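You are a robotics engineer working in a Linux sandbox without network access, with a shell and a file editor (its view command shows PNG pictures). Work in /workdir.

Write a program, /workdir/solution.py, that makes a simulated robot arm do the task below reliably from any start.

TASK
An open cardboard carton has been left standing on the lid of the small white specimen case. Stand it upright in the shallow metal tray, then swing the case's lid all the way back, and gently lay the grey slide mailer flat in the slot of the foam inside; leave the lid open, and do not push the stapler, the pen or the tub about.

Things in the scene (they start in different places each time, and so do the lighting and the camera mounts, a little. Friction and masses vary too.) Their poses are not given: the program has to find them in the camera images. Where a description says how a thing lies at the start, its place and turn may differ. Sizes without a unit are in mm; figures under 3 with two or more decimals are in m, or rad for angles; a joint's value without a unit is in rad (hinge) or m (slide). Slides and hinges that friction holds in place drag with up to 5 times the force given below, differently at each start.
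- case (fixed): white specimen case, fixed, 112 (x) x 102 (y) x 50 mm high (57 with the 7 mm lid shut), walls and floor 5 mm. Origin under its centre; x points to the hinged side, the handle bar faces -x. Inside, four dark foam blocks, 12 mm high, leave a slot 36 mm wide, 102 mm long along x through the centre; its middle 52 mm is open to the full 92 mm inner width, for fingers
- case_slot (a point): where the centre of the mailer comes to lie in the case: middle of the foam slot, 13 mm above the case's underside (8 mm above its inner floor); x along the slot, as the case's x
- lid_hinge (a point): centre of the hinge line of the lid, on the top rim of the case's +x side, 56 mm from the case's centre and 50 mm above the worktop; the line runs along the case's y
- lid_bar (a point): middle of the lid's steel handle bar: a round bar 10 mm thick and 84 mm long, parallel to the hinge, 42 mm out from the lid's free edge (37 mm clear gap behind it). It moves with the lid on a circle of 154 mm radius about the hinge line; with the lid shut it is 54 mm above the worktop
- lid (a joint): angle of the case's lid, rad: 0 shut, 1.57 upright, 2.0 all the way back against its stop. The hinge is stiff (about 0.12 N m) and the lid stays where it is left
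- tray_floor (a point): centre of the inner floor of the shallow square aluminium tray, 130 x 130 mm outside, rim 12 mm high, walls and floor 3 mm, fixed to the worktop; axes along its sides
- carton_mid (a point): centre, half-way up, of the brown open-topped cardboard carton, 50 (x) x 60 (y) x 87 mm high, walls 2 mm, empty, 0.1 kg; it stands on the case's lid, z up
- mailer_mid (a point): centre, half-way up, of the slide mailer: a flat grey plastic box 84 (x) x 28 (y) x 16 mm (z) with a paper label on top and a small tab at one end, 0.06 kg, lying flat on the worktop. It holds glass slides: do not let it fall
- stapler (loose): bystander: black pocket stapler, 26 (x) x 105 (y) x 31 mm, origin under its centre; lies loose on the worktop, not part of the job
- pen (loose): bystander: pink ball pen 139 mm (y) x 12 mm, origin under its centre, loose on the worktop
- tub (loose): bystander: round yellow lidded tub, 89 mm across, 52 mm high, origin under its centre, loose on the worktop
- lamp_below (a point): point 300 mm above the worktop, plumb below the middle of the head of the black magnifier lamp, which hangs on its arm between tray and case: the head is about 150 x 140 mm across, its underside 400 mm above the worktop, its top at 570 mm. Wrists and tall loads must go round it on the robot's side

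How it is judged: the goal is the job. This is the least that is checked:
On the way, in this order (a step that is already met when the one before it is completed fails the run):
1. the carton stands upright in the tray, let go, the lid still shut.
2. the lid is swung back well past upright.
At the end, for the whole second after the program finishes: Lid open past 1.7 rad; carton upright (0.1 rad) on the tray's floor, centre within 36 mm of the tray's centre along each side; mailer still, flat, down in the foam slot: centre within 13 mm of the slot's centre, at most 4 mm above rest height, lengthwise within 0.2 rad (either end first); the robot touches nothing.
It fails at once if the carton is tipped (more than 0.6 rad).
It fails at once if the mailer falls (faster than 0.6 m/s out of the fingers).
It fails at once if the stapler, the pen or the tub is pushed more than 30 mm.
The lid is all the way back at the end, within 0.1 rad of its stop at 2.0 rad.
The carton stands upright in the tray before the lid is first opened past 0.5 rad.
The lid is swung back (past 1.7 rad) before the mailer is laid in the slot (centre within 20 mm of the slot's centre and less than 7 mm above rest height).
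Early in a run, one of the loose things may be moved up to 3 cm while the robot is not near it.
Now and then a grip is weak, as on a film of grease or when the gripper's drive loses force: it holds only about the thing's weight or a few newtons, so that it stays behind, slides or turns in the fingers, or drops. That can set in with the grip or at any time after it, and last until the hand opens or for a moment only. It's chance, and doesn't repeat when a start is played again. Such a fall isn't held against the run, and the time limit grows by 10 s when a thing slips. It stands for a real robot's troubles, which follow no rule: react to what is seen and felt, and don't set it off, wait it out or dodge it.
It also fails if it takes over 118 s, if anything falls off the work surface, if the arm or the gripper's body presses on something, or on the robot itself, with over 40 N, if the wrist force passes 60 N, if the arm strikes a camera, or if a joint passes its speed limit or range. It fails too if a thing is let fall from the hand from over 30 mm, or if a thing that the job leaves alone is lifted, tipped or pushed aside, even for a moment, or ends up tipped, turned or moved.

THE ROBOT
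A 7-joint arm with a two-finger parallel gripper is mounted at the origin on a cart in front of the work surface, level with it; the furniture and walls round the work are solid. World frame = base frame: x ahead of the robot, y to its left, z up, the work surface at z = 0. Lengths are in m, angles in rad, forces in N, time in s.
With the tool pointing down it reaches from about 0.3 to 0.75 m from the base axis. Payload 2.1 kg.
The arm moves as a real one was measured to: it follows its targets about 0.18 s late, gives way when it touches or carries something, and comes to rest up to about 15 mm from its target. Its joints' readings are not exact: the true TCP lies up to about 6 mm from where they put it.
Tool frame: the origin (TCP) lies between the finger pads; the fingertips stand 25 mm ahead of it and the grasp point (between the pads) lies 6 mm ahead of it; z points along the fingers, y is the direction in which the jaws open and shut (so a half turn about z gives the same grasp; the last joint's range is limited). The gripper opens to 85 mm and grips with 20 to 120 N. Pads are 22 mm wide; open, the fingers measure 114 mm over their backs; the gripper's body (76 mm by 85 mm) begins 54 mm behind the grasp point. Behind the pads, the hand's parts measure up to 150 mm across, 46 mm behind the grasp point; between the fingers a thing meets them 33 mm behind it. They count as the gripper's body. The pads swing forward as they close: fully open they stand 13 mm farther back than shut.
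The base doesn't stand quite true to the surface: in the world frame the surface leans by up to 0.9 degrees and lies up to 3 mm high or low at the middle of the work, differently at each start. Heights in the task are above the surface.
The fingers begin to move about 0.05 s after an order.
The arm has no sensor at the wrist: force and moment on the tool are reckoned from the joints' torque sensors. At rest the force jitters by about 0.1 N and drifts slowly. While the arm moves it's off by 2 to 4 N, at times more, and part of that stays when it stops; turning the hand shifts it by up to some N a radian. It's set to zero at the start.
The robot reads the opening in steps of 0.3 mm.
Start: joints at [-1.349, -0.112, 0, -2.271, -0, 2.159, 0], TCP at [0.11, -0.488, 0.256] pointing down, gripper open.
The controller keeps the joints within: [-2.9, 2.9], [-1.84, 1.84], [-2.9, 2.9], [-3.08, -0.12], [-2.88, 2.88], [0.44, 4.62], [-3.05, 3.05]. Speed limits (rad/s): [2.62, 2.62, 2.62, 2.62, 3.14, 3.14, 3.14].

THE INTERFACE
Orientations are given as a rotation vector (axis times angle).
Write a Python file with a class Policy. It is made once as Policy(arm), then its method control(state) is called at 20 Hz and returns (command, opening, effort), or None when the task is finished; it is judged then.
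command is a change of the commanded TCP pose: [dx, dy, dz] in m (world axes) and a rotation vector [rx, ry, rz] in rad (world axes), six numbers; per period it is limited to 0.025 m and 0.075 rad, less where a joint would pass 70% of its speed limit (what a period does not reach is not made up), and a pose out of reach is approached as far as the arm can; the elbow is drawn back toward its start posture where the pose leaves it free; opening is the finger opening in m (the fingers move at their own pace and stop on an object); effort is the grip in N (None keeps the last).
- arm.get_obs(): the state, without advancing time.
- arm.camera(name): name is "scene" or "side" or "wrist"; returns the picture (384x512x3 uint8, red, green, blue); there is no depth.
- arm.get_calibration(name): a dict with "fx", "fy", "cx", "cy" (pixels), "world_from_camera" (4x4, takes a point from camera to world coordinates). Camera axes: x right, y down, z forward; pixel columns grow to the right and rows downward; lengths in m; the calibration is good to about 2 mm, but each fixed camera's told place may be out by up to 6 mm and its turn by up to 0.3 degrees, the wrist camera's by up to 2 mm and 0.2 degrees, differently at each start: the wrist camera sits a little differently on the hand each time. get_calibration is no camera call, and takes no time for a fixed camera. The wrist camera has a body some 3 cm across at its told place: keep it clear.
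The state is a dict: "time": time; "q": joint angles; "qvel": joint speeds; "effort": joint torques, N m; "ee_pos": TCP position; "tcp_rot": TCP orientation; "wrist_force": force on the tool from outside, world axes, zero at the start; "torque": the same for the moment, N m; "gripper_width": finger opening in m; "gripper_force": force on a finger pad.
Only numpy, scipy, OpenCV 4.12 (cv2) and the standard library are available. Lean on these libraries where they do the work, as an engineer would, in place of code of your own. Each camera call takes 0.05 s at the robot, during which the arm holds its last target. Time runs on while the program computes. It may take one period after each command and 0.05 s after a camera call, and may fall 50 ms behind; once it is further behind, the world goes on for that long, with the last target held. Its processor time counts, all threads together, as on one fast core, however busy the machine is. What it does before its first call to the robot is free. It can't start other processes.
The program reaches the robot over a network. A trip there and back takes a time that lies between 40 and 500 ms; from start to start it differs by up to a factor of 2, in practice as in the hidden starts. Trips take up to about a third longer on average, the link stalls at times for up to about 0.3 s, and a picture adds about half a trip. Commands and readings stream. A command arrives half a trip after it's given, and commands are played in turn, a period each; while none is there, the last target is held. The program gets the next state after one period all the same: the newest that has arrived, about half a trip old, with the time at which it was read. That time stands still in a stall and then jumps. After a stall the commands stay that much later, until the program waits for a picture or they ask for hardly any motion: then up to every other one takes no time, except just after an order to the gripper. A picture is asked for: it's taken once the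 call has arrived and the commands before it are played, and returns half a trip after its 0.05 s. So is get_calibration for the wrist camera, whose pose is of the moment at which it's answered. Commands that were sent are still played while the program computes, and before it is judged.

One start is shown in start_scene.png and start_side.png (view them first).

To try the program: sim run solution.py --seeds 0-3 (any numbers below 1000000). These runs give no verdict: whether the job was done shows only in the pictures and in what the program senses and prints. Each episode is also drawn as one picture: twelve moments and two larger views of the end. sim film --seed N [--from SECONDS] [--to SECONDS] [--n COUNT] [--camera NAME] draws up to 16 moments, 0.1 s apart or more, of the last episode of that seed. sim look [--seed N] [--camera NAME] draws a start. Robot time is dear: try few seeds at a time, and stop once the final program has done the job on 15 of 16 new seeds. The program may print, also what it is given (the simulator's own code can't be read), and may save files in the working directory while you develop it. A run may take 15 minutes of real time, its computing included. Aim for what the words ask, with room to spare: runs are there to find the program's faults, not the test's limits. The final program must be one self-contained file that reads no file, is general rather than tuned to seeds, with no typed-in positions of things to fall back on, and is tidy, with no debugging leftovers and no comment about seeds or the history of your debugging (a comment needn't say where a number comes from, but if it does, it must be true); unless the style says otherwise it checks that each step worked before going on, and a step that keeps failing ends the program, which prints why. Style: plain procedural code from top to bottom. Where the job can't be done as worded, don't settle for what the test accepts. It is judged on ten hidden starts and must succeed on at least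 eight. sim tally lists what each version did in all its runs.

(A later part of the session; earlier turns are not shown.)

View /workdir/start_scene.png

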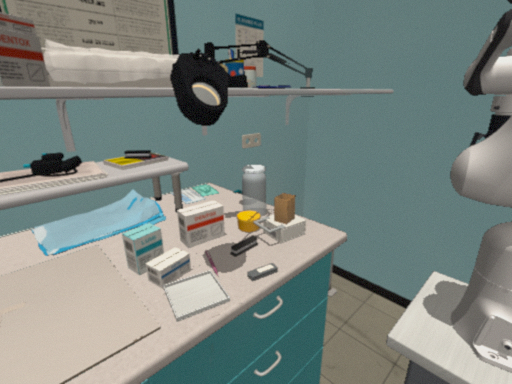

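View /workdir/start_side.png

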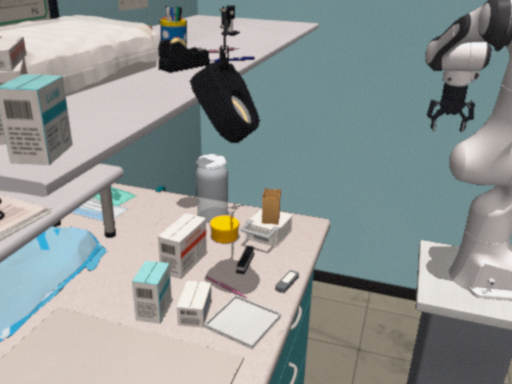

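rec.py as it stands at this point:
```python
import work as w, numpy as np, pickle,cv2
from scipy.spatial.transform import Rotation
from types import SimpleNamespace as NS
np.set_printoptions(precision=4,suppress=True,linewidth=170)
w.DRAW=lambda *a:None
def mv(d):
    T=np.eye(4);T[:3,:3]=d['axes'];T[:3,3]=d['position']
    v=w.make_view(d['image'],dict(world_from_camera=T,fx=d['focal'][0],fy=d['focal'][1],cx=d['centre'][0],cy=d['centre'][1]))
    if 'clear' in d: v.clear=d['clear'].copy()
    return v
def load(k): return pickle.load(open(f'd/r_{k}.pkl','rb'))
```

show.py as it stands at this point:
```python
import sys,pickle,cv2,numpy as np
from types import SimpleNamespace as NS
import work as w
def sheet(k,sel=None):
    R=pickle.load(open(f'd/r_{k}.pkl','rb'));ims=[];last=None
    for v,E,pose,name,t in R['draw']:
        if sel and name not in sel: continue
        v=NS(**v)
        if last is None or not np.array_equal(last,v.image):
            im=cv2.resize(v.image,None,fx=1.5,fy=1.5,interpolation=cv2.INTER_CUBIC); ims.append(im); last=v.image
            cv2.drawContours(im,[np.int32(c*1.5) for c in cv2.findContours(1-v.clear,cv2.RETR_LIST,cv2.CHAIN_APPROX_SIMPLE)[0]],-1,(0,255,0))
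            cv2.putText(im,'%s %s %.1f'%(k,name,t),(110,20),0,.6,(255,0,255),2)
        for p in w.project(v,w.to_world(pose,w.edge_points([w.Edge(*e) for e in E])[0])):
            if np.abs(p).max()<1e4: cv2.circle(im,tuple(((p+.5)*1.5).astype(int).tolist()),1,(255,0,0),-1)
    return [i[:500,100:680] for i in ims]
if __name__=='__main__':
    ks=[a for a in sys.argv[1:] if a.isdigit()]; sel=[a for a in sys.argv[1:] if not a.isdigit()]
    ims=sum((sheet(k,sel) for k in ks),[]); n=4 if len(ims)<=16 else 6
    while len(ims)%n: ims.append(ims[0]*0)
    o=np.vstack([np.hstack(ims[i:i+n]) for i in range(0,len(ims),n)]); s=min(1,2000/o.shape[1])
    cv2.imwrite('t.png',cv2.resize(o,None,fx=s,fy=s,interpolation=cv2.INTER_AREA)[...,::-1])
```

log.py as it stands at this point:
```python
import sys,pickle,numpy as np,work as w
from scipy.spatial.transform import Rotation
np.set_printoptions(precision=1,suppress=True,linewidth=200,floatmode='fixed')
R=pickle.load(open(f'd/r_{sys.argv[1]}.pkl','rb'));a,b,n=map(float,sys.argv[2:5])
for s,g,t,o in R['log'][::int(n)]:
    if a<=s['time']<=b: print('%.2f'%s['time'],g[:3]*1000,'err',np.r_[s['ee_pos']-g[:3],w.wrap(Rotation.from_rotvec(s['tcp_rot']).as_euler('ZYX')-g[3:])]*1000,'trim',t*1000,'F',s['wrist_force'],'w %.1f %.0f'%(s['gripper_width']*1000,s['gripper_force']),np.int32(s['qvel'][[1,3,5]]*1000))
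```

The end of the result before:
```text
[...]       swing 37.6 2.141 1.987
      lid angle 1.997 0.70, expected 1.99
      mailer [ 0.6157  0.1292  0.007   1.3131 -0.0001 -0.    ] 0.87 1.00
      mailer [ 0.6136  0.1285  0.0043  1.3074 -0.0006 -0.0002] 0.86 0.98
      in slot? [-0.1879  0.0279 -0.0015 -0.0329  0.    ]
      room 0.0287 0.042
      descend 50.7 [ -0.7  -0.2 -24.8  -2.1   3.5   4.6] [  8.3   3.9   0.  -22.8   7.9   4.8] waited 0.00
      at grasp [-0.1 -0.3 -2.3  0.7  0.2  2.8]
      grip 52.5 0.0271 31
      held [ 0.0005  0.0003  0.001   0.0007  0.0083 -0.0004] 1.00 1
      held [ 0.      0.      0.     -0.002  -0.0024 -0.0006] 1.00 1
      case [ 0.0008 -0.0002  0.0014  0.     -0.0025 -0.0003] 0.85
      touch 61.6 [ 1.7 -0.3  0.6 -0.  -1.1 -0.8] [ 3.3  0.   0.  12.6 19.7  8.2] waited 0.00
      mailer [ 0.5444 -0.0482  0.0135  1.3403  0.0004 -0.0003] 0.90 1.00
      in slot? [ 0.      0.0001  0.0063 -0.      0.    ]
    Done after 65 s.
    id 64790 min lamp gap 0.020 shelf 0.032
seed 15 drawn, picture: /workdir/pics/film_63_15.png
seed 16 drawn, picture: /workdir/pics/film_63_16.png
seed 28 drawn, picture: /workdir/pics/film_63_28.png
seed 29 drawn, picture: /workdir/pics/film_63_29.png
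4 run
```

```bash
cd /workdir && python3 - <<'E'
from rec import *
for k in (65800,66990,64790):
    R=load(k); r=NS(lamp=w.find_lamp([mv(d) for d in R['fixed'][0]]))
    print(k)
    for s,g,t,o in R['log'][::6]:
        p=np.r_[s['ee_pos'],Rotation.from_rotvec(s['tcp_rot']).as_euler('ZYX')]
        if w.headroom(r,p)<0.019: print('%.1f'%s['time'],p[:3],'%.3f %.3f'%(w.lamp_gap(r,p),w.shelf_gap(r,p)),s['wrist_force'].round(1))
E
python3 show.py 65800 mailer held case; sim tally | tail -3
```

View /workdir/t.png

```text
65800
60.7 [0.6201 0.0927 0.1138] 0.026 0.012 [-3.7 -0.9  1.4]
64.6 [0.6045 0.117  0.1002] 0.014 0.031 [-0.6 -1.   2.4]
65.4 [0.6691 0.1656 0.059 ] 0.013 0.067 [-0.6 -0.1  0.3]
65.7 [0.6705 0.1654 0.0605] 0.013 0.065 [-1.1  0.3  1.5]
66.0 [0.6708 0.1657 0.0605] 0.013 0.065 [-2.6  0.2  1.4]
66.3 [0.676  0.1674 0.0591] 0.015 0.067 [-1.3 -1.   2.2]
72.1 [0.6867 0.1289 0.087 ] 0.016 0.039 [-0.1  1.3 -0.5]
72.4 [0.684  0.119  0.0946] 0.013 0.031 [0.4 0.2 1. ]
66990
57.0 [0.6198 0.149  0.0742] 0.015 0.057 [ 0.2 -0.1 -0.8]
57.4 [0.6213 0.1374 0.0938] 0.010 0.037 [ 0.2 -0.7  0.1]
57.6 [0.6191 0.133  0.0985] 0.010 0.033 [ 0.3 -0.  -0.4]
64790
version 10, dev.py: 4 runs, on seeds 8,12,14-15; peak wrist force 15 N, highest fall 0 mm, largest shift of a thing to be left alone 0 mm
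version 11, dev.py: 4 runs, on seeds 15-16,28-29; peak wrist force 14 N, highest fall 0 mm, largest shift of a thing to be left alone 29 mm
The program as it stands hasn't run.
```

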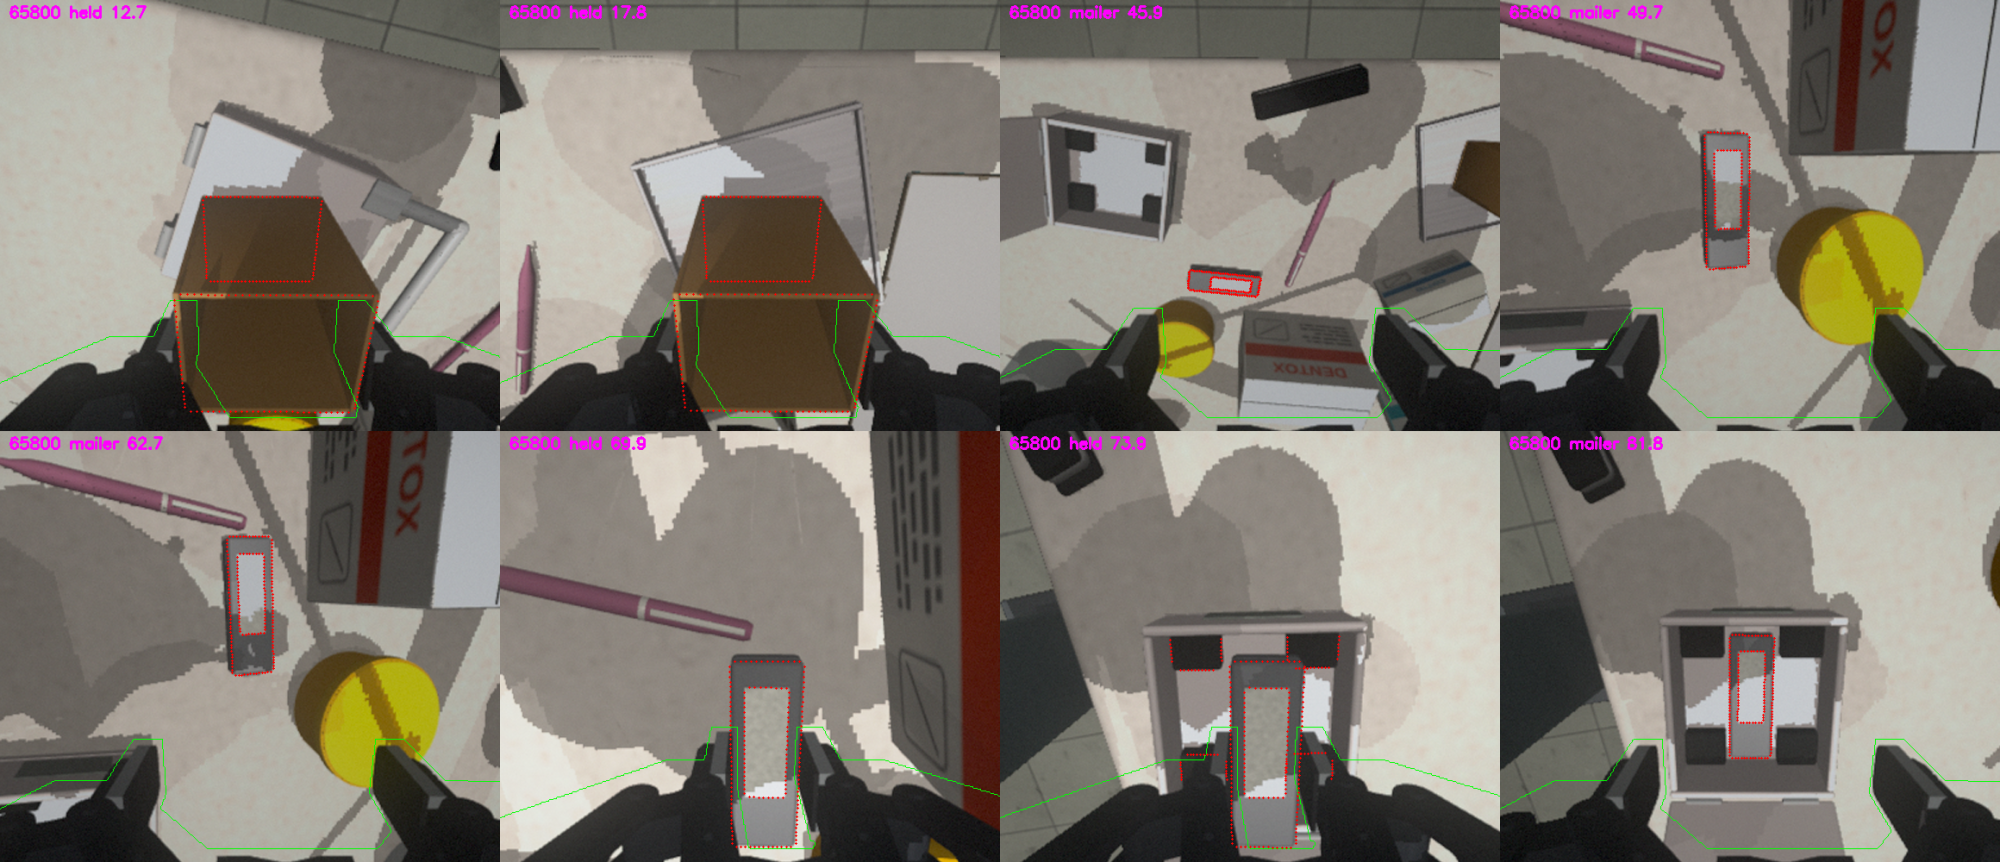

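View /workdir/pics/film_63_15.png

```bash
cd /workdir && python3 - <<'E'
from rec import *
rows=[]
for k in (65800,66990,66733,64790):
    R=load(k); v0=mv(R['fixed'][0][0]); v1=mv(R['fixed'][0][1])
    pl=w.flat_pose(np.array([0.6,0.15,0.015]),0)
    ov=mv([d for d in R['draw'] if d[3]=='mailer'][0][0])
    last=mv([d for d in R['draw'] if d[3]=='mailer'][-1][0])
    rows.append(np.hstack([w.plan_of(v,v.image,pl,0.001,240) for v in (v0,v1,ov,last)]))
o=np.vstack(rows)
for x in range(0,o.shape[1],481):
  for y in range(0,o.shape[0],481):
    for a in range(40,481,100):
      for b in range(40,481,100): cv2.circle(o,(x+a,y+b),2,(255,0,0),-1)
cv2.imwrite('t.png',o[...,::-1])
E
```

View /workdir/t.png

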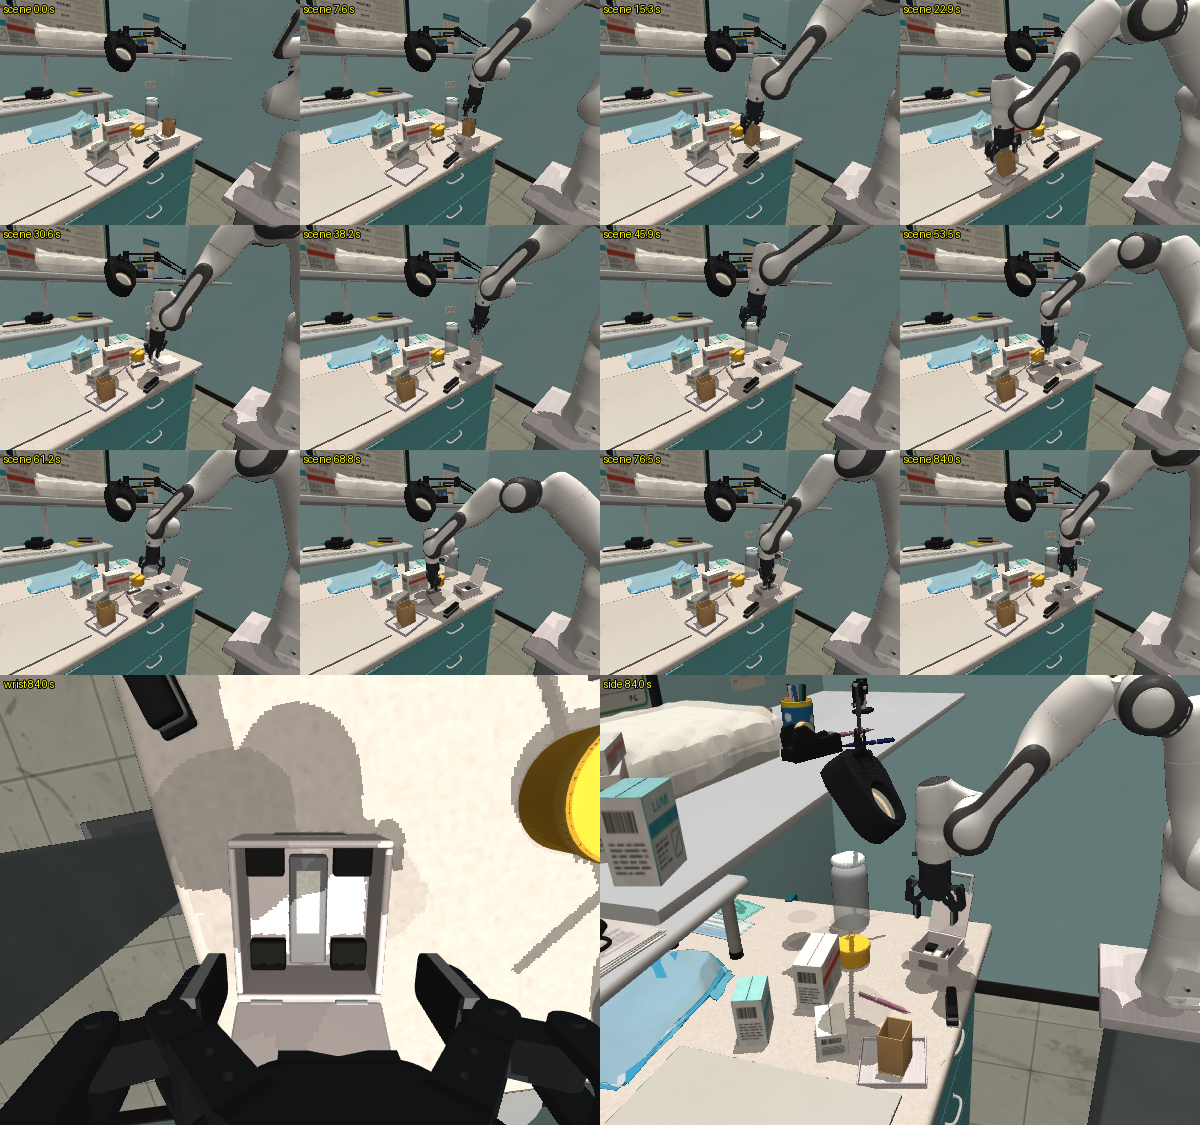

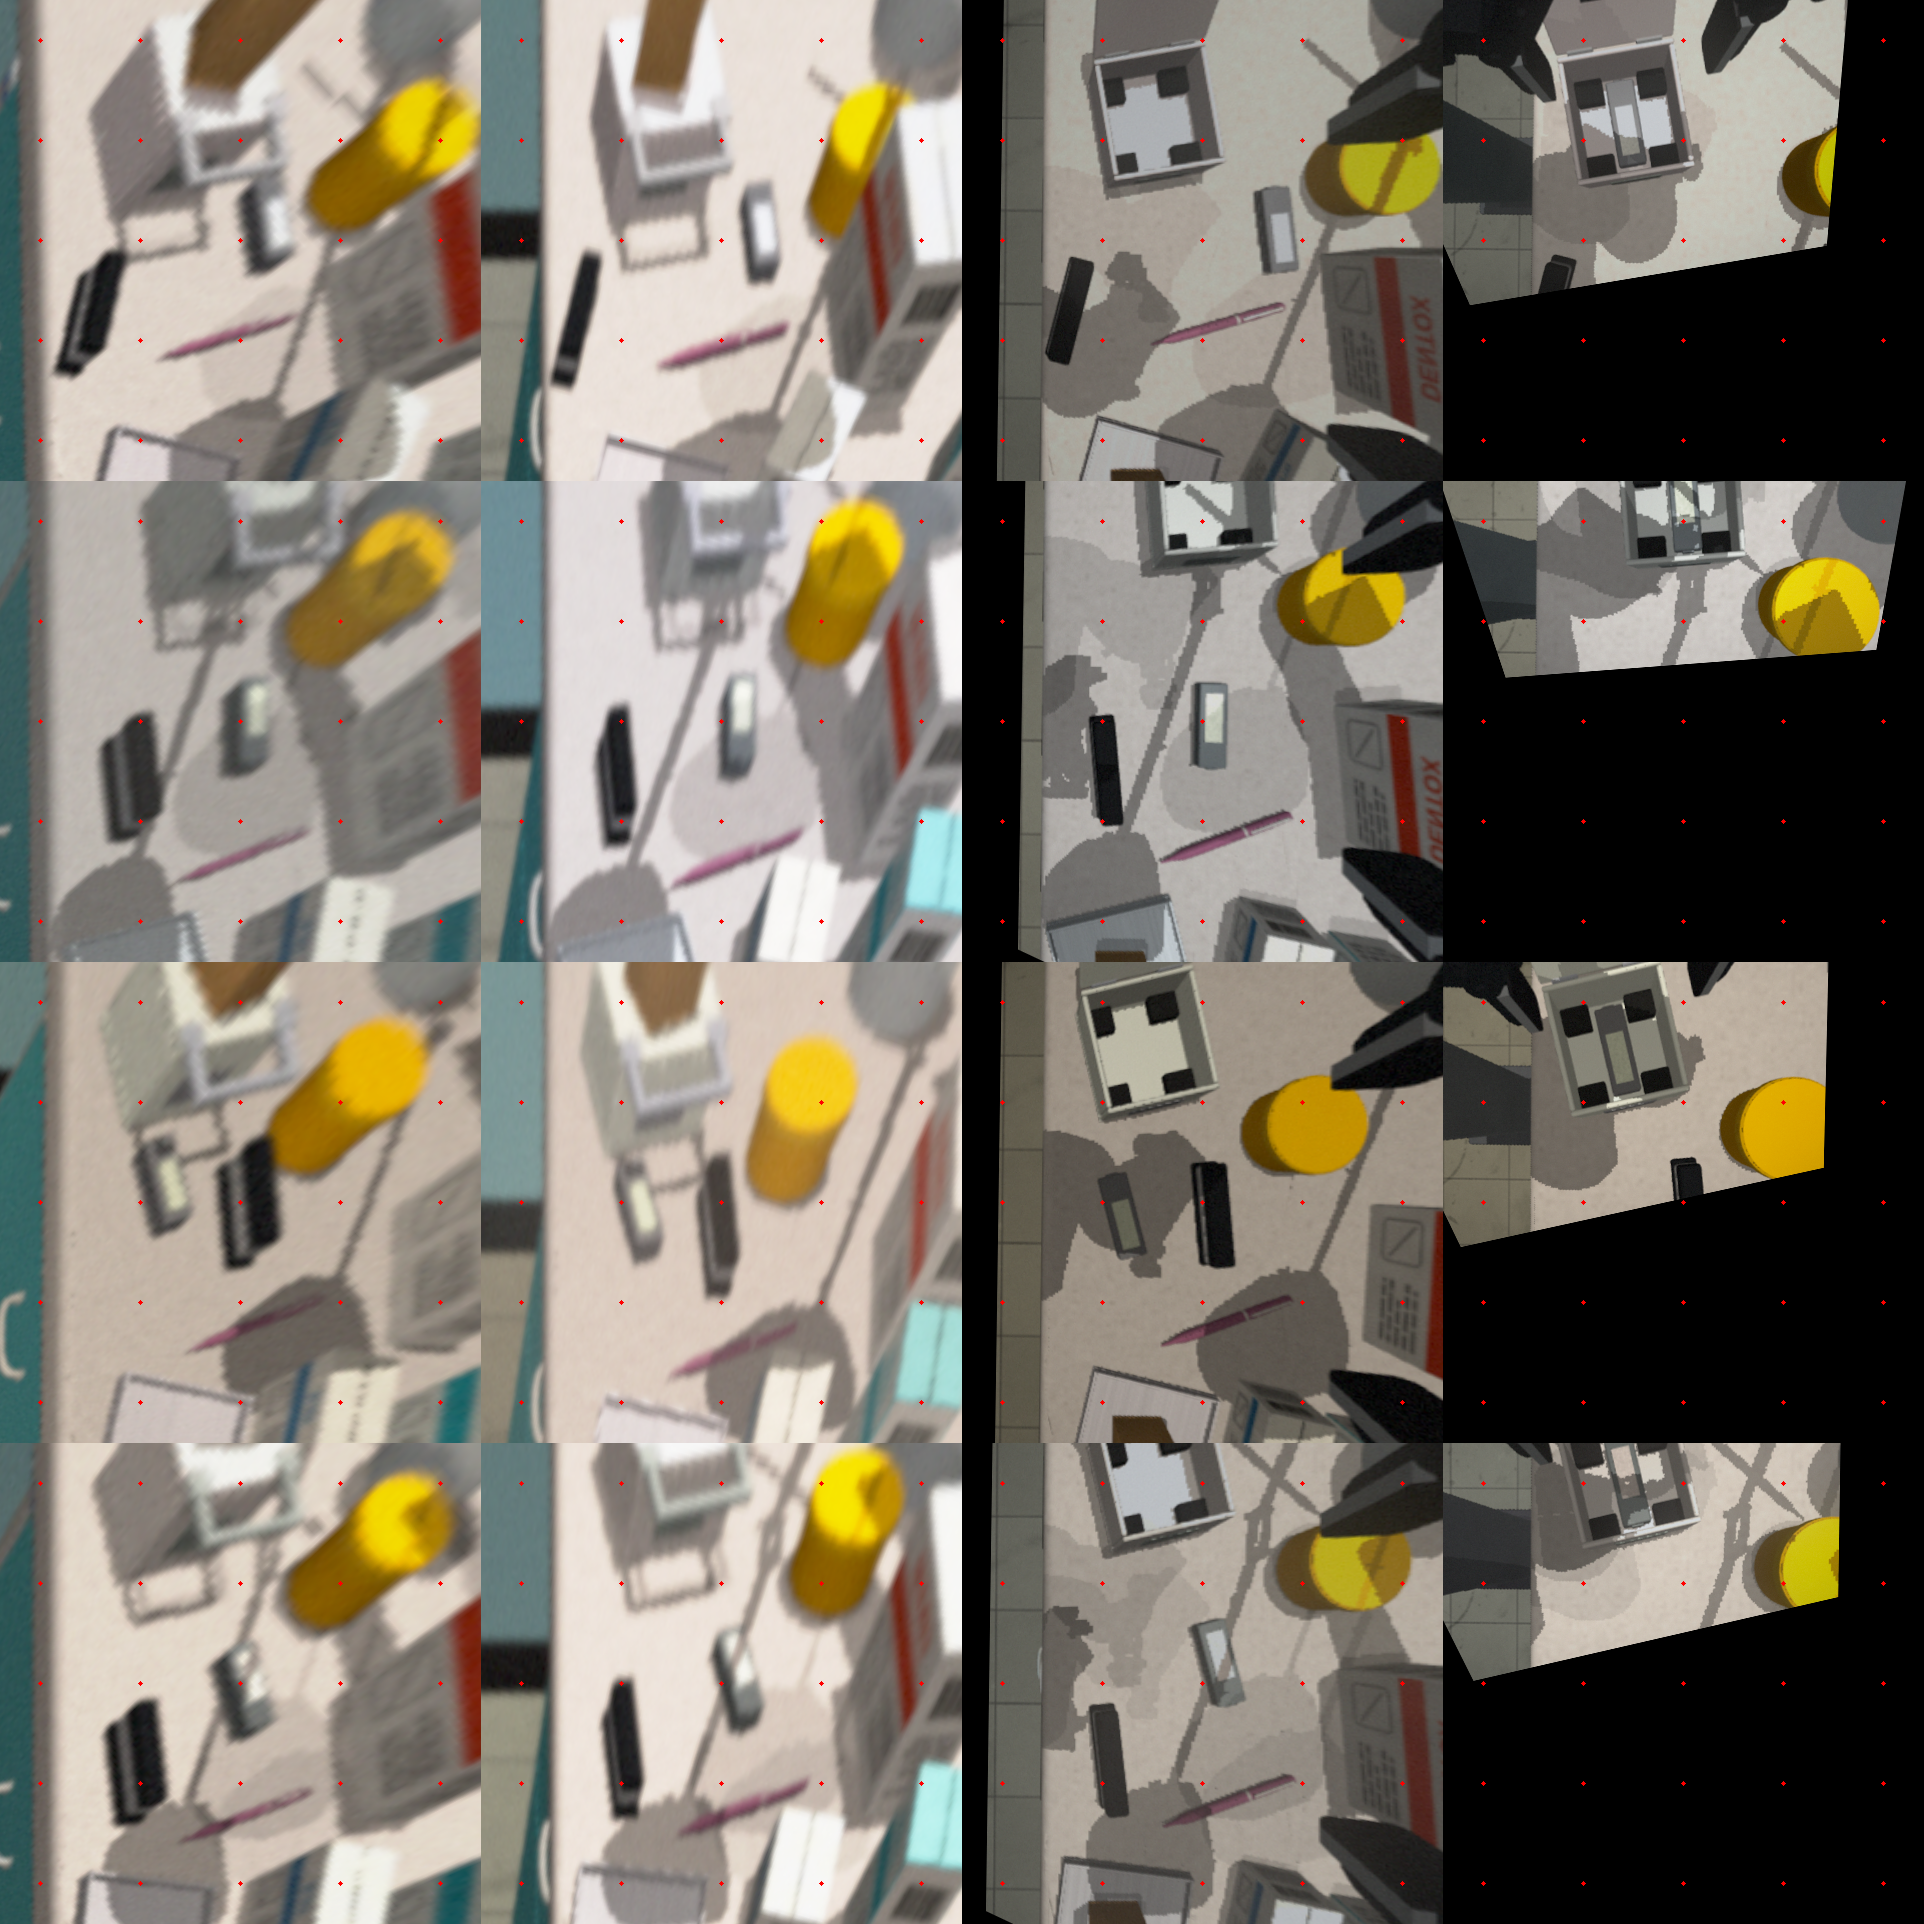

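```bash
cd /workdir && python3 - <<'E'
from rec import *
R=load(65800); ms=[mv(d[0]) for d in R['draw'] if d[3]=='mailer'][:3]
ims=[cv2.resize(ms[0].image[200:384,220:420],None,fx=5,fy=5,interpolation=cv2.INTER_CUBIC),cv2.resize(ms[1].image[0:184,300:500],None,fx=5,fy=5,interpolation=cv2.INTER_CUBIC)]
cv2.imwrite('t.png',np.hstack(ims)[...,::-1])
import glob
for f in sorted(glob.glob('d/r_*.pkl')):
    R=pickle.load(open(f,'rb')); out=[]
    for d in [d for d in R['draw'] if d[3]=='mailer'][:2]:
        h,s,v=cv2.split(cv2.cvtColor(cv2.blur(d[0]['image'],(3,3)),cv2.COLOR_RGB2HSV)); h=(h.astype(int)+90)%180-90
        m=(s>90)&(v>30)&(h<8)&(h>-30); m=cv2.erode(np.uint8(m),np.ones((3,3)))>0
        n,l,st,c=cv2.connectedComponentsWithStats(np.uint8(m))
        out.append([(int(st[i,4]),np.percentile(h[l==i],[5,95]).astype(int).tolist(),int(np.median(s[l==i])),int(np.median(v[l==i]))) for i in range(1,n) if st[i,4]>40])
    print(f,out)
E
```

View /workdir/t.png

```text
d/r_64493.pkl [[(652, [-12, -11], 101, 139)], [(718, [-12, -11], 101, 137)]]
d/r_64622.pkl [[(1101, [-14, -13], 96, 137), (108, [-14, -13], 96, 105)], []]
d/r_64790.pkl [[(612, [3, 5], 148, 82)], [(3009, [4, 6], 192, 67)]]
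d/r_65121.pkl [[(608, [-14, -11], 101, 64), (342, [-13, -11], 102, 71)], []]
d/r_65800.pkl [[(598, [3, 5], 147, 77)], [(1692, [3, 6], 206, 62), (81, [4, 6], 173, 61), (362, [-12, -11], 93, 128), (61, [4, 6], 173, 60), (92, [4, 6], 170, 63)]]
d/r_65943.pkl [[(444, [-12, -11], 95, 147), (155, [-13, -11], 93, 90)], []]
d/r_66617.pkl [[(671, [4, 5], 175, 103)], [(84, [-14, -12], 93, 90), (1938, [4, 5], 200, 109), (64, [5, 6], 157, 110), (56, [4, 6], 154, 104), (55, [5, 5], 159, 106), (249, [4, 5], 181, 106), (101, [4, 5], 158, 111)]]
d/r_66733.pkl [[(92, [-11, -9], 106, 76), (708, [5, 6], 228, 93)], [(1141, [-11, -9], 103, 89), (197, [-11, -9], 104, 71)]]
d/r_66812.pkl [[(631, [4, 5], 163, 110)], []]
d/r_66852.pkl [[(67, [-15, -13], 99, 82), (480, [4, 6], 219, 78)], []]
d/r_66860.pkl [[(291, [-9, -8], 104, 126), (41, [-10, -8], 105, 109)], []]
d/r_66881.pkl [[], []]
d/r_66990.pkl [[(75, [-16, -15], 97, 126), (571, [4, 6], 219, 89)], [(220, [-16, -15], 97, 102), (1800, [4, 6], 221, 79)]]
d/r_67010.pkl [[(91, [-8, -7], 110, 133), (569, [5, 6], 232, 101)], [(1329, [4, 6], 232, 77)]]
d/r_67181.pkl [[(778, [-9, -9], 103, 191)], []]
d/r_67350.pkl [[(307, [3, 5], 185, 76)], []]
d/r_67609.pkl [[(608, [-13, -11], 103, 104)], []]
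d/r_67666.pkl [[(863, [-14, -12], 103, 71), (338, [-14, -12], 103, 77), (72, [4, 6], 228, 66), (109, [4, 6], 230, 66)], [(925, [-14, -12], 103, 71), (371, [-14, -12], 103, 77), (186, [4, 6], 232, 67), (138, [3, 6], 228, 64), (279, [4, 6], 228, 66)]]
d/r_68465.pkl [[(167, [-12, -11], 99, 113), (138, [-12, -11], 97, 107), (1570, [4, 6], 203, 68)], []]
```

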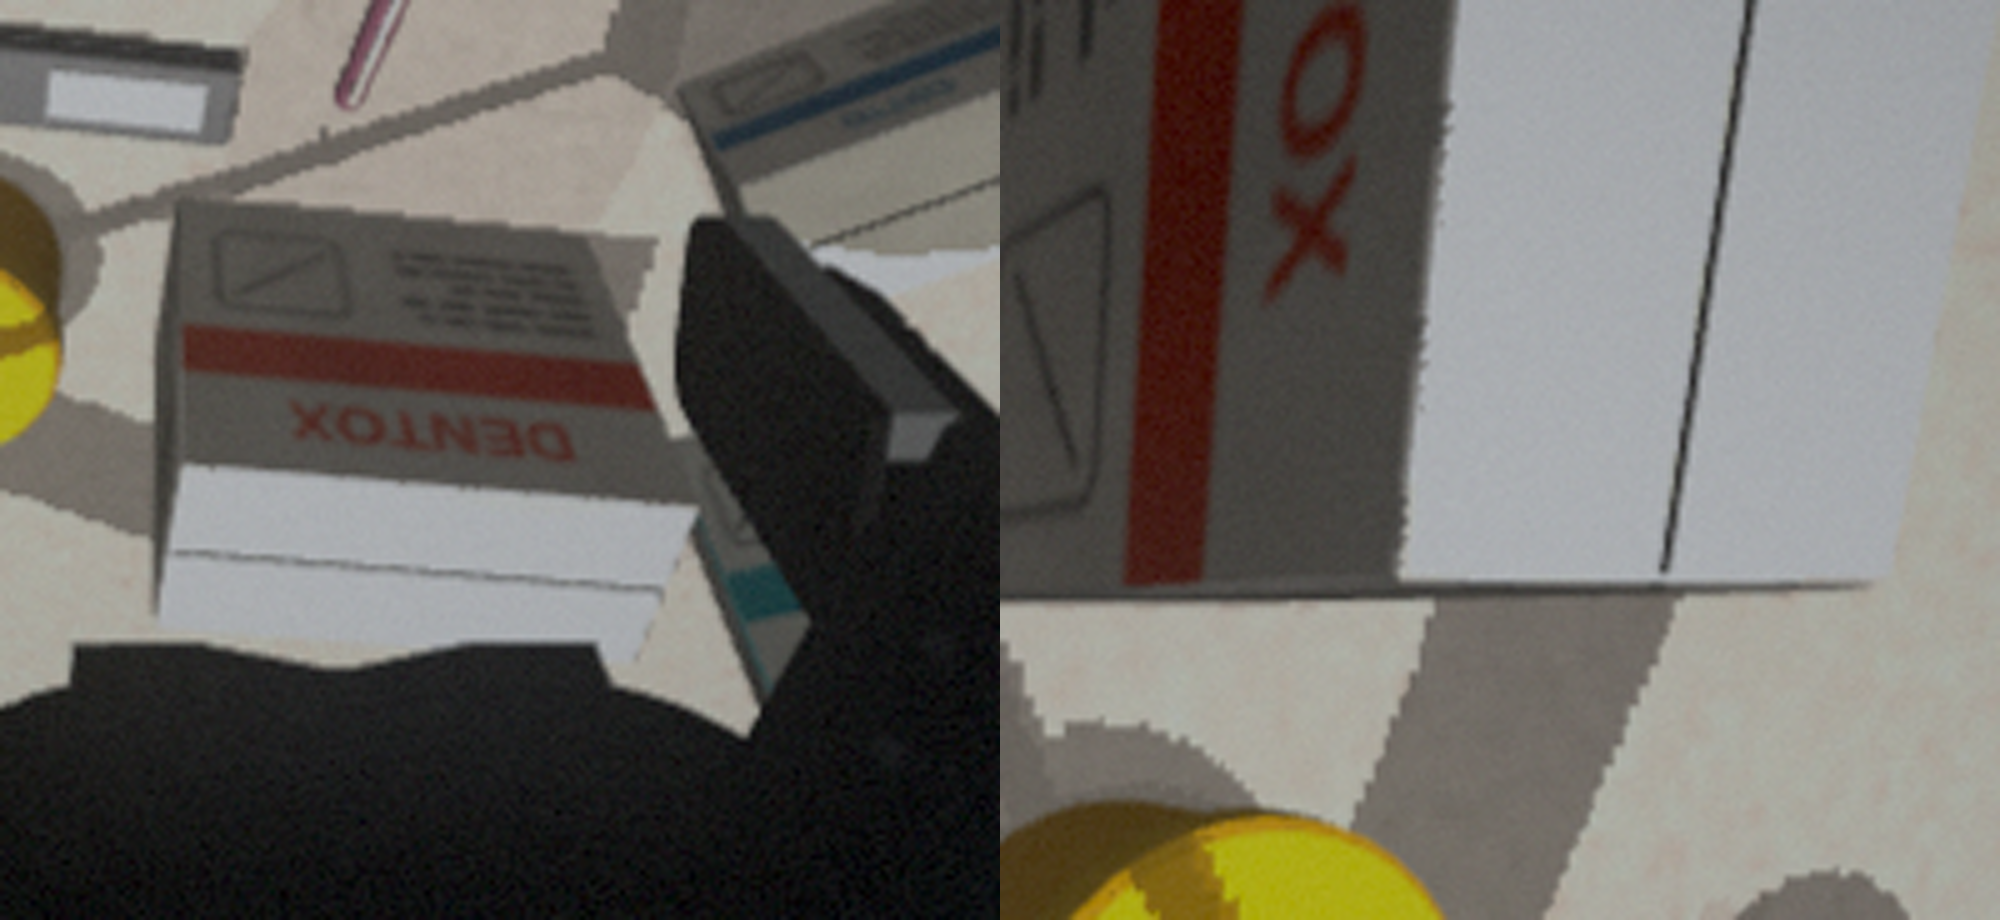

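```bash
cd /workdir && python3 - <<'E'
from rec import *
R=load(65800); ms=[mv(d[0]) for d in R['draw'] if d[3]=='mailer'][:3]
for n,a,b in (('stripe low',(186,324),(1125,584)),('stripe high',(184,368),(1200,580)),('top',(184,464),(1398,576)),('seam',(174,551),(1664,572))):
    print(n,w.triangulate(ms[:2],[np.array(a)/5-.4+[220,200],(np.array(b)-[1000,0])/5-.4+[300,0]]))
for p,z in (((178,200),0.0),((590,237),0),((700,510),0.1)):
    r=w.ray_through(ms[0],np.array(p)/5+[220,200]); print(ms[0].position+r*(z-ms[0].position[2])/r[2])
print(ms[0].position,ms[1].position,ms[0].focal)
E
```

```text
stripe low (array([0.7118, 0.1656, 0.079 ]), np.float64(0.0006413259662536469))
stripe high (array([0.7111, 0.1651, 0.0966]), np.float64(0.0013404421968088082))
top (array([0.7081, 0.1644, 0.132 ]), np.float64(0.0016680668986833367))
seam (array([0.7334, 0.1622, 0.1364]), np.float64(0.00219685270334772))
[ 0.7309  0.1654 -0.    ]
[0.7465 0.3081 0.    ]
[0.7646 0.3152 0.1   ]
[0.4343 0.1525 0.3769] [0.6196 0.1703 0.2379] [280.3083 280.3083]
```

```bash
cd /workdir && python3 - <<'E'
from rec import *
R=load(65800); ms=[mv(d[0]) for d in R['draw'] if d[3]=='mailer'][:3]
v=ms[1]; print(v.image[112,286:300,0])
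r=w.ray_through(v,np.array([290.5,118])); base=v.position+r*(0.002-v.position[2])/r[2]; print(base)
for n,b in (('stripe low',(1125,584)),('stripe high',(1200,580)),('top',(1398,576))):
    r=w.ray_through(v,(np.array(b)-[1000,0])/5-.4+[300,0]); print(n,v.position+r*(base[0]-v.position[0])/r[0])
v=ms[0]
for n,b in (('stripe low',(186,324)),('stripe high',(184,368)),('top',(184,464))):
    r=w.ray_through(v,np.array(b)/5-.4+[220,200]); print(n,v.position+r*(0.729-v.position[0])/r[0])
E
python3 fr.py 2>/dev/null; python3 log.py 65800 58 73 6 | cut -c1-170
```

```text
[103 104 103 100  77  72  72  75  75  68  72  73  73  72]
[0.7229 0.166  0.002 ]
stripe low [0.7229 0.1655 0.0598]
stripe high [0.7229 0.1655 0.0779]
top [0.7229 0.1646 0.1134]
stripe low [0.729  0.166  0.0608]
stripe high [0.729  0.1649 0.0788]
top [0.729  0.1641 0.1139]
58.33 [669.5 117.4  29.7] err [  3.2  -2.0   4.1  39.7 -11.2  10.1] trim [ 7.9  1.9  0.0 17.6 -1.3 13.3] F [-4.4 -1.7  0.9] w -0.0 0 [13 24 -3]
58.66 [673.0 116.5  40.9] err [ 0.0  0.0 -7.1 -0.5  0.5  0.1] trim [0.0 0.0 0.0 0.0 0.0 0.0] F [-4.8 -1.7  1.1] w -0.0 0 [0 0 0]
58.94 [673.0 116.5  61.9] err [  0.0   0.0 -28.1  -0.9   0.6   0.2] trim [0.0 0.0 0.0 0.0 0.0 0.0] F [-4.5 -1.6  1.0] w -0.0 1 [0 0 0]
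59.26 [673.0 116.5  83.8] err [  0.9   0.0 -48.1  -0.5  -2.5  -0.3] trim [0.0 0.0 0.0 0.0 0.0 0.0] F [-2.7 -0.6  0.1] w 0.0 0 [-42   0   0]
59.57 [673.0 116.5  93.8] err [  4.0   0.0 -38.2  -0.1 -10.7  -1.0] trim [0.0 0.0 0.0 0.0 0.0 0.0] F [-3.7 -0.1  0.4] w 0.0 0 [-145    0 -137]
59.74 [639.6 103.3 105.0] err [ 38.1  13.2 -34.6   0.5 -11.9  -2.4] trim [0.0 0.0 0.0 0.0 0.0 0.0] F [-2.5 -0.6  0.9] w 0.0 0 [-133    0 -130]
60.17 [591.4  86.2 122.2] err [ 86.3  29.9 -30.8  77.4 -14.7 -19.2] trim [0.0 0.0 0.0 0.0 0.0 0.0] F [-3.0  1.2  1.9] w 8.3 0 [-14   0 -16]
60.38 [597.0  95.6 123.8] err [ 75.2  17.4 -31.1 373.6 -17.7 -76.4] trim [0.0 0.0 0.0 0.0 0.0 0.0] F [-1.4  0.0  0.1] w 39.4 0 [-214 -305    0]
60.74 [608.2 107.5 123.8] err [  11.8  -14.7  -10.0  662.8  -12.6 -135.3] trim [0.0 0.0 0.0 0.0 0.0 0.0] F [-3.7 -0.9  1.4] w 85.1 0 [-529 -631  112]
61.00 [620.3 111.2 123.8] err [ -19.2  -20.9    1.4  808.6  -19.7 -150.7] trim [0.0 0.0 0.0 0.0 0.0 0.0] F [-2.4  0.0  1.3] w 85.1 0 [ -57 -105  147]
61.35 [632.8 110.2 123.8] err [ -23.9   -7.5    1.7  771.4  -23.2 -139.4] trim [0.0 0.0 0.0 0.0 0.0 0.0] F [-2.7 -0.5  0.1] w 85.1 0 [  0 -53 259]
61.61 [642.4 109.5 123.8] err [ -24.1    0.6    2.7  741.9  -25.4 -133.5] trim [0.0 0.0 0.0 0.0 0.0 0.0] F [-1.4  1.8  1.9] w 85.1 0 [ -1 -90 332]
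62.48 [643.3 109.4 123.8] err [ -0.3   3.4   0.9  29.4   9.0 -16.6] trim [0.0 0.0 0.0 0.0 0.0 0.0] F [-0.6  0.1  0.9] w 85.1 0 [ 5  1 11]
63.44 [640.2 108.9 122.6] err [3.4 1.6 2.5 7.8 5.0 4.7] trim [0.0 0.0 0.0 0.0 0.0 0.0] F [ 0.4 -0.1  0.7] w 85.1 0 [ 0 -1  0]
63.75 [608.8 104.4 109.6] err [ 34.8   6.1  15.5 -16.0  26.8 193.2] trim [0.0 0.0 0.0 0.0 0.0 0.0] F [0.5 0.0 0.6] w 85.1 0 [0 0 0]
64.02 [618.3 121.1  90.2] err [ 22.2 -10.6  32.4 -27.8  36.2 270.4] trim [0.0 0.0 0.0 0.0 0.0 0.0] F [ 0.2 -0.5  2.2] w 53.6 0 [   1    0 -239]
64.37 [657.3 151.0  69.4] err [-55.0 -44.9  33.7 -33.9  10.3  83.1] trim [0.0 0.0 0.0 0.0 0.0 0.0] F [ 0.4 -0.6  0.9] w 42.0 0 [  11  184 -665]
64.62 [676.8 165.9  59.1] err [-72.3 -48.9  41.1 -19.2   4.7  18.0] trim [0.0 0.0 0.0 0.0 0.0 0.0] F [-0.6 -1.0  2.4] w 42.0 0 [ 342  466 -175]
65.39 [676.8 165.9  59.1] err [-7.7 -0.3 -0.0 12.5  5.0  4.2] trim [0.0 0.0 0.0 0.0 0.0 0.0] F [-0.6 -0.1  0.3] w 42.0 0 [ 23  60 -40]
65.72 [676.8 165.9  52.1] err [-6.3 -0.5  8.4 11.2  6.6  3.6] trim [ 7.8  1.9  0.0 -3.9  0.0  0.0] F [-1.1  0.3  1.5] w 42.0 0 [0 2 0]
66.03 [676.8 165.9  48.6] err [-6.1 -0.2 12.0 10.4  8.5  2.9] trim [ 7.8  1.9  0.0 -7.0  0.0  0.0] F [-2.6  0.2  1.4] w 42.0 0 [ 29  67 -47]
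66.26 [676.8 165.9  43.3] err [-0.8  1.4 15.8  7.9  9.1  3.6] trim [ 9.3  1.3  0.0 -9.2 -3.5 -1.2] F [-1.3 -1.0  2.2] w 42.0 0 [69 74  0]
66.61 [676.8 165.9  32.8] err [-0.0  1.3 17.7  4.0  6.2 -2.6] trim [  8.7   0.8   0.0 -10.4  -5.0  -0.3] F [-1.0 -0.7  0.7] w 42.0 0 [27 36  0]
67.38 [676.8 165.9  29.1] err [ -1.0  -0.1   3.7   0.5  -2.4 -13.8] trim [  8.4   0.8   0.0 -10.6  -5.6  -0.1] F [-1.1 -0.2  0.9] w 42.0 0 [49 16 29]
67.67 [676.8 165.9  29.1] err [ -0.4   0.0   2.1   0.1  -2.2 -13.1] trim [  8.4   0.8   0.0 -10.6  -5.6  -0.1] F [-1.4 -0.3  0.9] w 42.0 0 [1 2 0]
67.98 [676.8 165.9  29.1] err [ -0.3   0.1   2.1   0.2  -2.4 -13.0] trim [  8.4   0.8   0.0 -10.6  -5.6  -0.1] F [-1.0 -0.0  1.2] w 40.1 0 [0 4 0]
68.70 [676.8 165.9  30.8] err [  0.7   0.3   1.0   0.3  -1.8 -11.1] trim [  8.4   0.8   0.0 -10.6  -5.6  -0.1] F [-0.8 -0.5  1.5] w 27.1 31 [0 0 0]
68.99 [676.8 165.9  48.5] err [  0.7   0.3 -16.7   0.3  -1.9 -11.1] trim [  8.4   0.8   0.0 -10.6  -5.6  -0.1] F [-0.9 -0.5  1.7] w 27.1 31 [0 0 0]
69.29 [676.8 165.9  57.1] err [  1.1   0.4 -24.9   0.4  -1.8 -10.2] trim [  8.4   0.8   0.0 -10.6  -5.6  -0.1] F [-0.4 -0.4  0.4] w 27.1 31 [ 0 18 -1]
70.64 [676.3 163.4  59.0] err [ 7.2  4.5 -5.8  0.4  2.9  2.2] trim [  8.4   0.8   0.0 -10.6  -5.6  -0.1] F [-1.2  0.7 -0.6] w 27.1 31 [1 0 0]
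70.93 [673.2 148.7  70.8] err [ 10.3  19.2 -17.6   0.3   2.9   2.1] trim [  8.4   0.8   0.0 -10.6  -5.6  -0.1] F [-1.2  0.7 -0.7] w 27.1 31 [0 0 0]
71.20 [670.3 133.1  84.5] err [ 13.6  33.3 -31.2  -1.1   2.4   2.5] trim [  8.4   0.8   0.0 -10.6  -5.6  -0.1] F [-0.9  0.5 -0.3] w 27.1 31 [-7  0 -1]
71.53 [667.9 118.3  96.3] err [ 20.4  35.5 -32.4 -16.4   1.3   7.4] trim [  8.4   0.8   0.0 -10.6  -5.6  -0.1] F [-1.1  0.1  0.4] w 27.1 31 [-88  -8 -68]
71.82 [669.0 114.2  98.3] err [ 19.8  26.2 -21.0 -20.5   5.8   9.4] trim [0.0 0.0 0.0 0.0 0.0 0.0] F [-0.8 -0.3 -0.5] w 27.1 31 [-98 -73 -27]
72.08 [627.5 100.3  98.3] err [ 59.2  28.6 -11.3 -16.9   5.3  10.3] trim [0.0 0.0 0.0 0.0 0.0 0.0] F [-0.1  1.3 -0.5] w 27.1 31 [-114  -83  -31]
72.37 [588.7  78.7  98.3] err [95.2 40.3 -3.7  3.3  6.4 12.2] trim [0.0 0.0 0.0 0.0 0.0 0.0] F [0.4 0.2 1.0] w 27.1 31 [ -67 -103   -1]
72.73 [563.2  45.4  98.3] err [89.7 63.6 -6.8 33.2  2.9 -1.5] trim [0.0 0.0 0.0 0.0 0.0 0.0] F [ 1.1  0.8 -0.1] w 27.1 31 [-365 -638  253]
```

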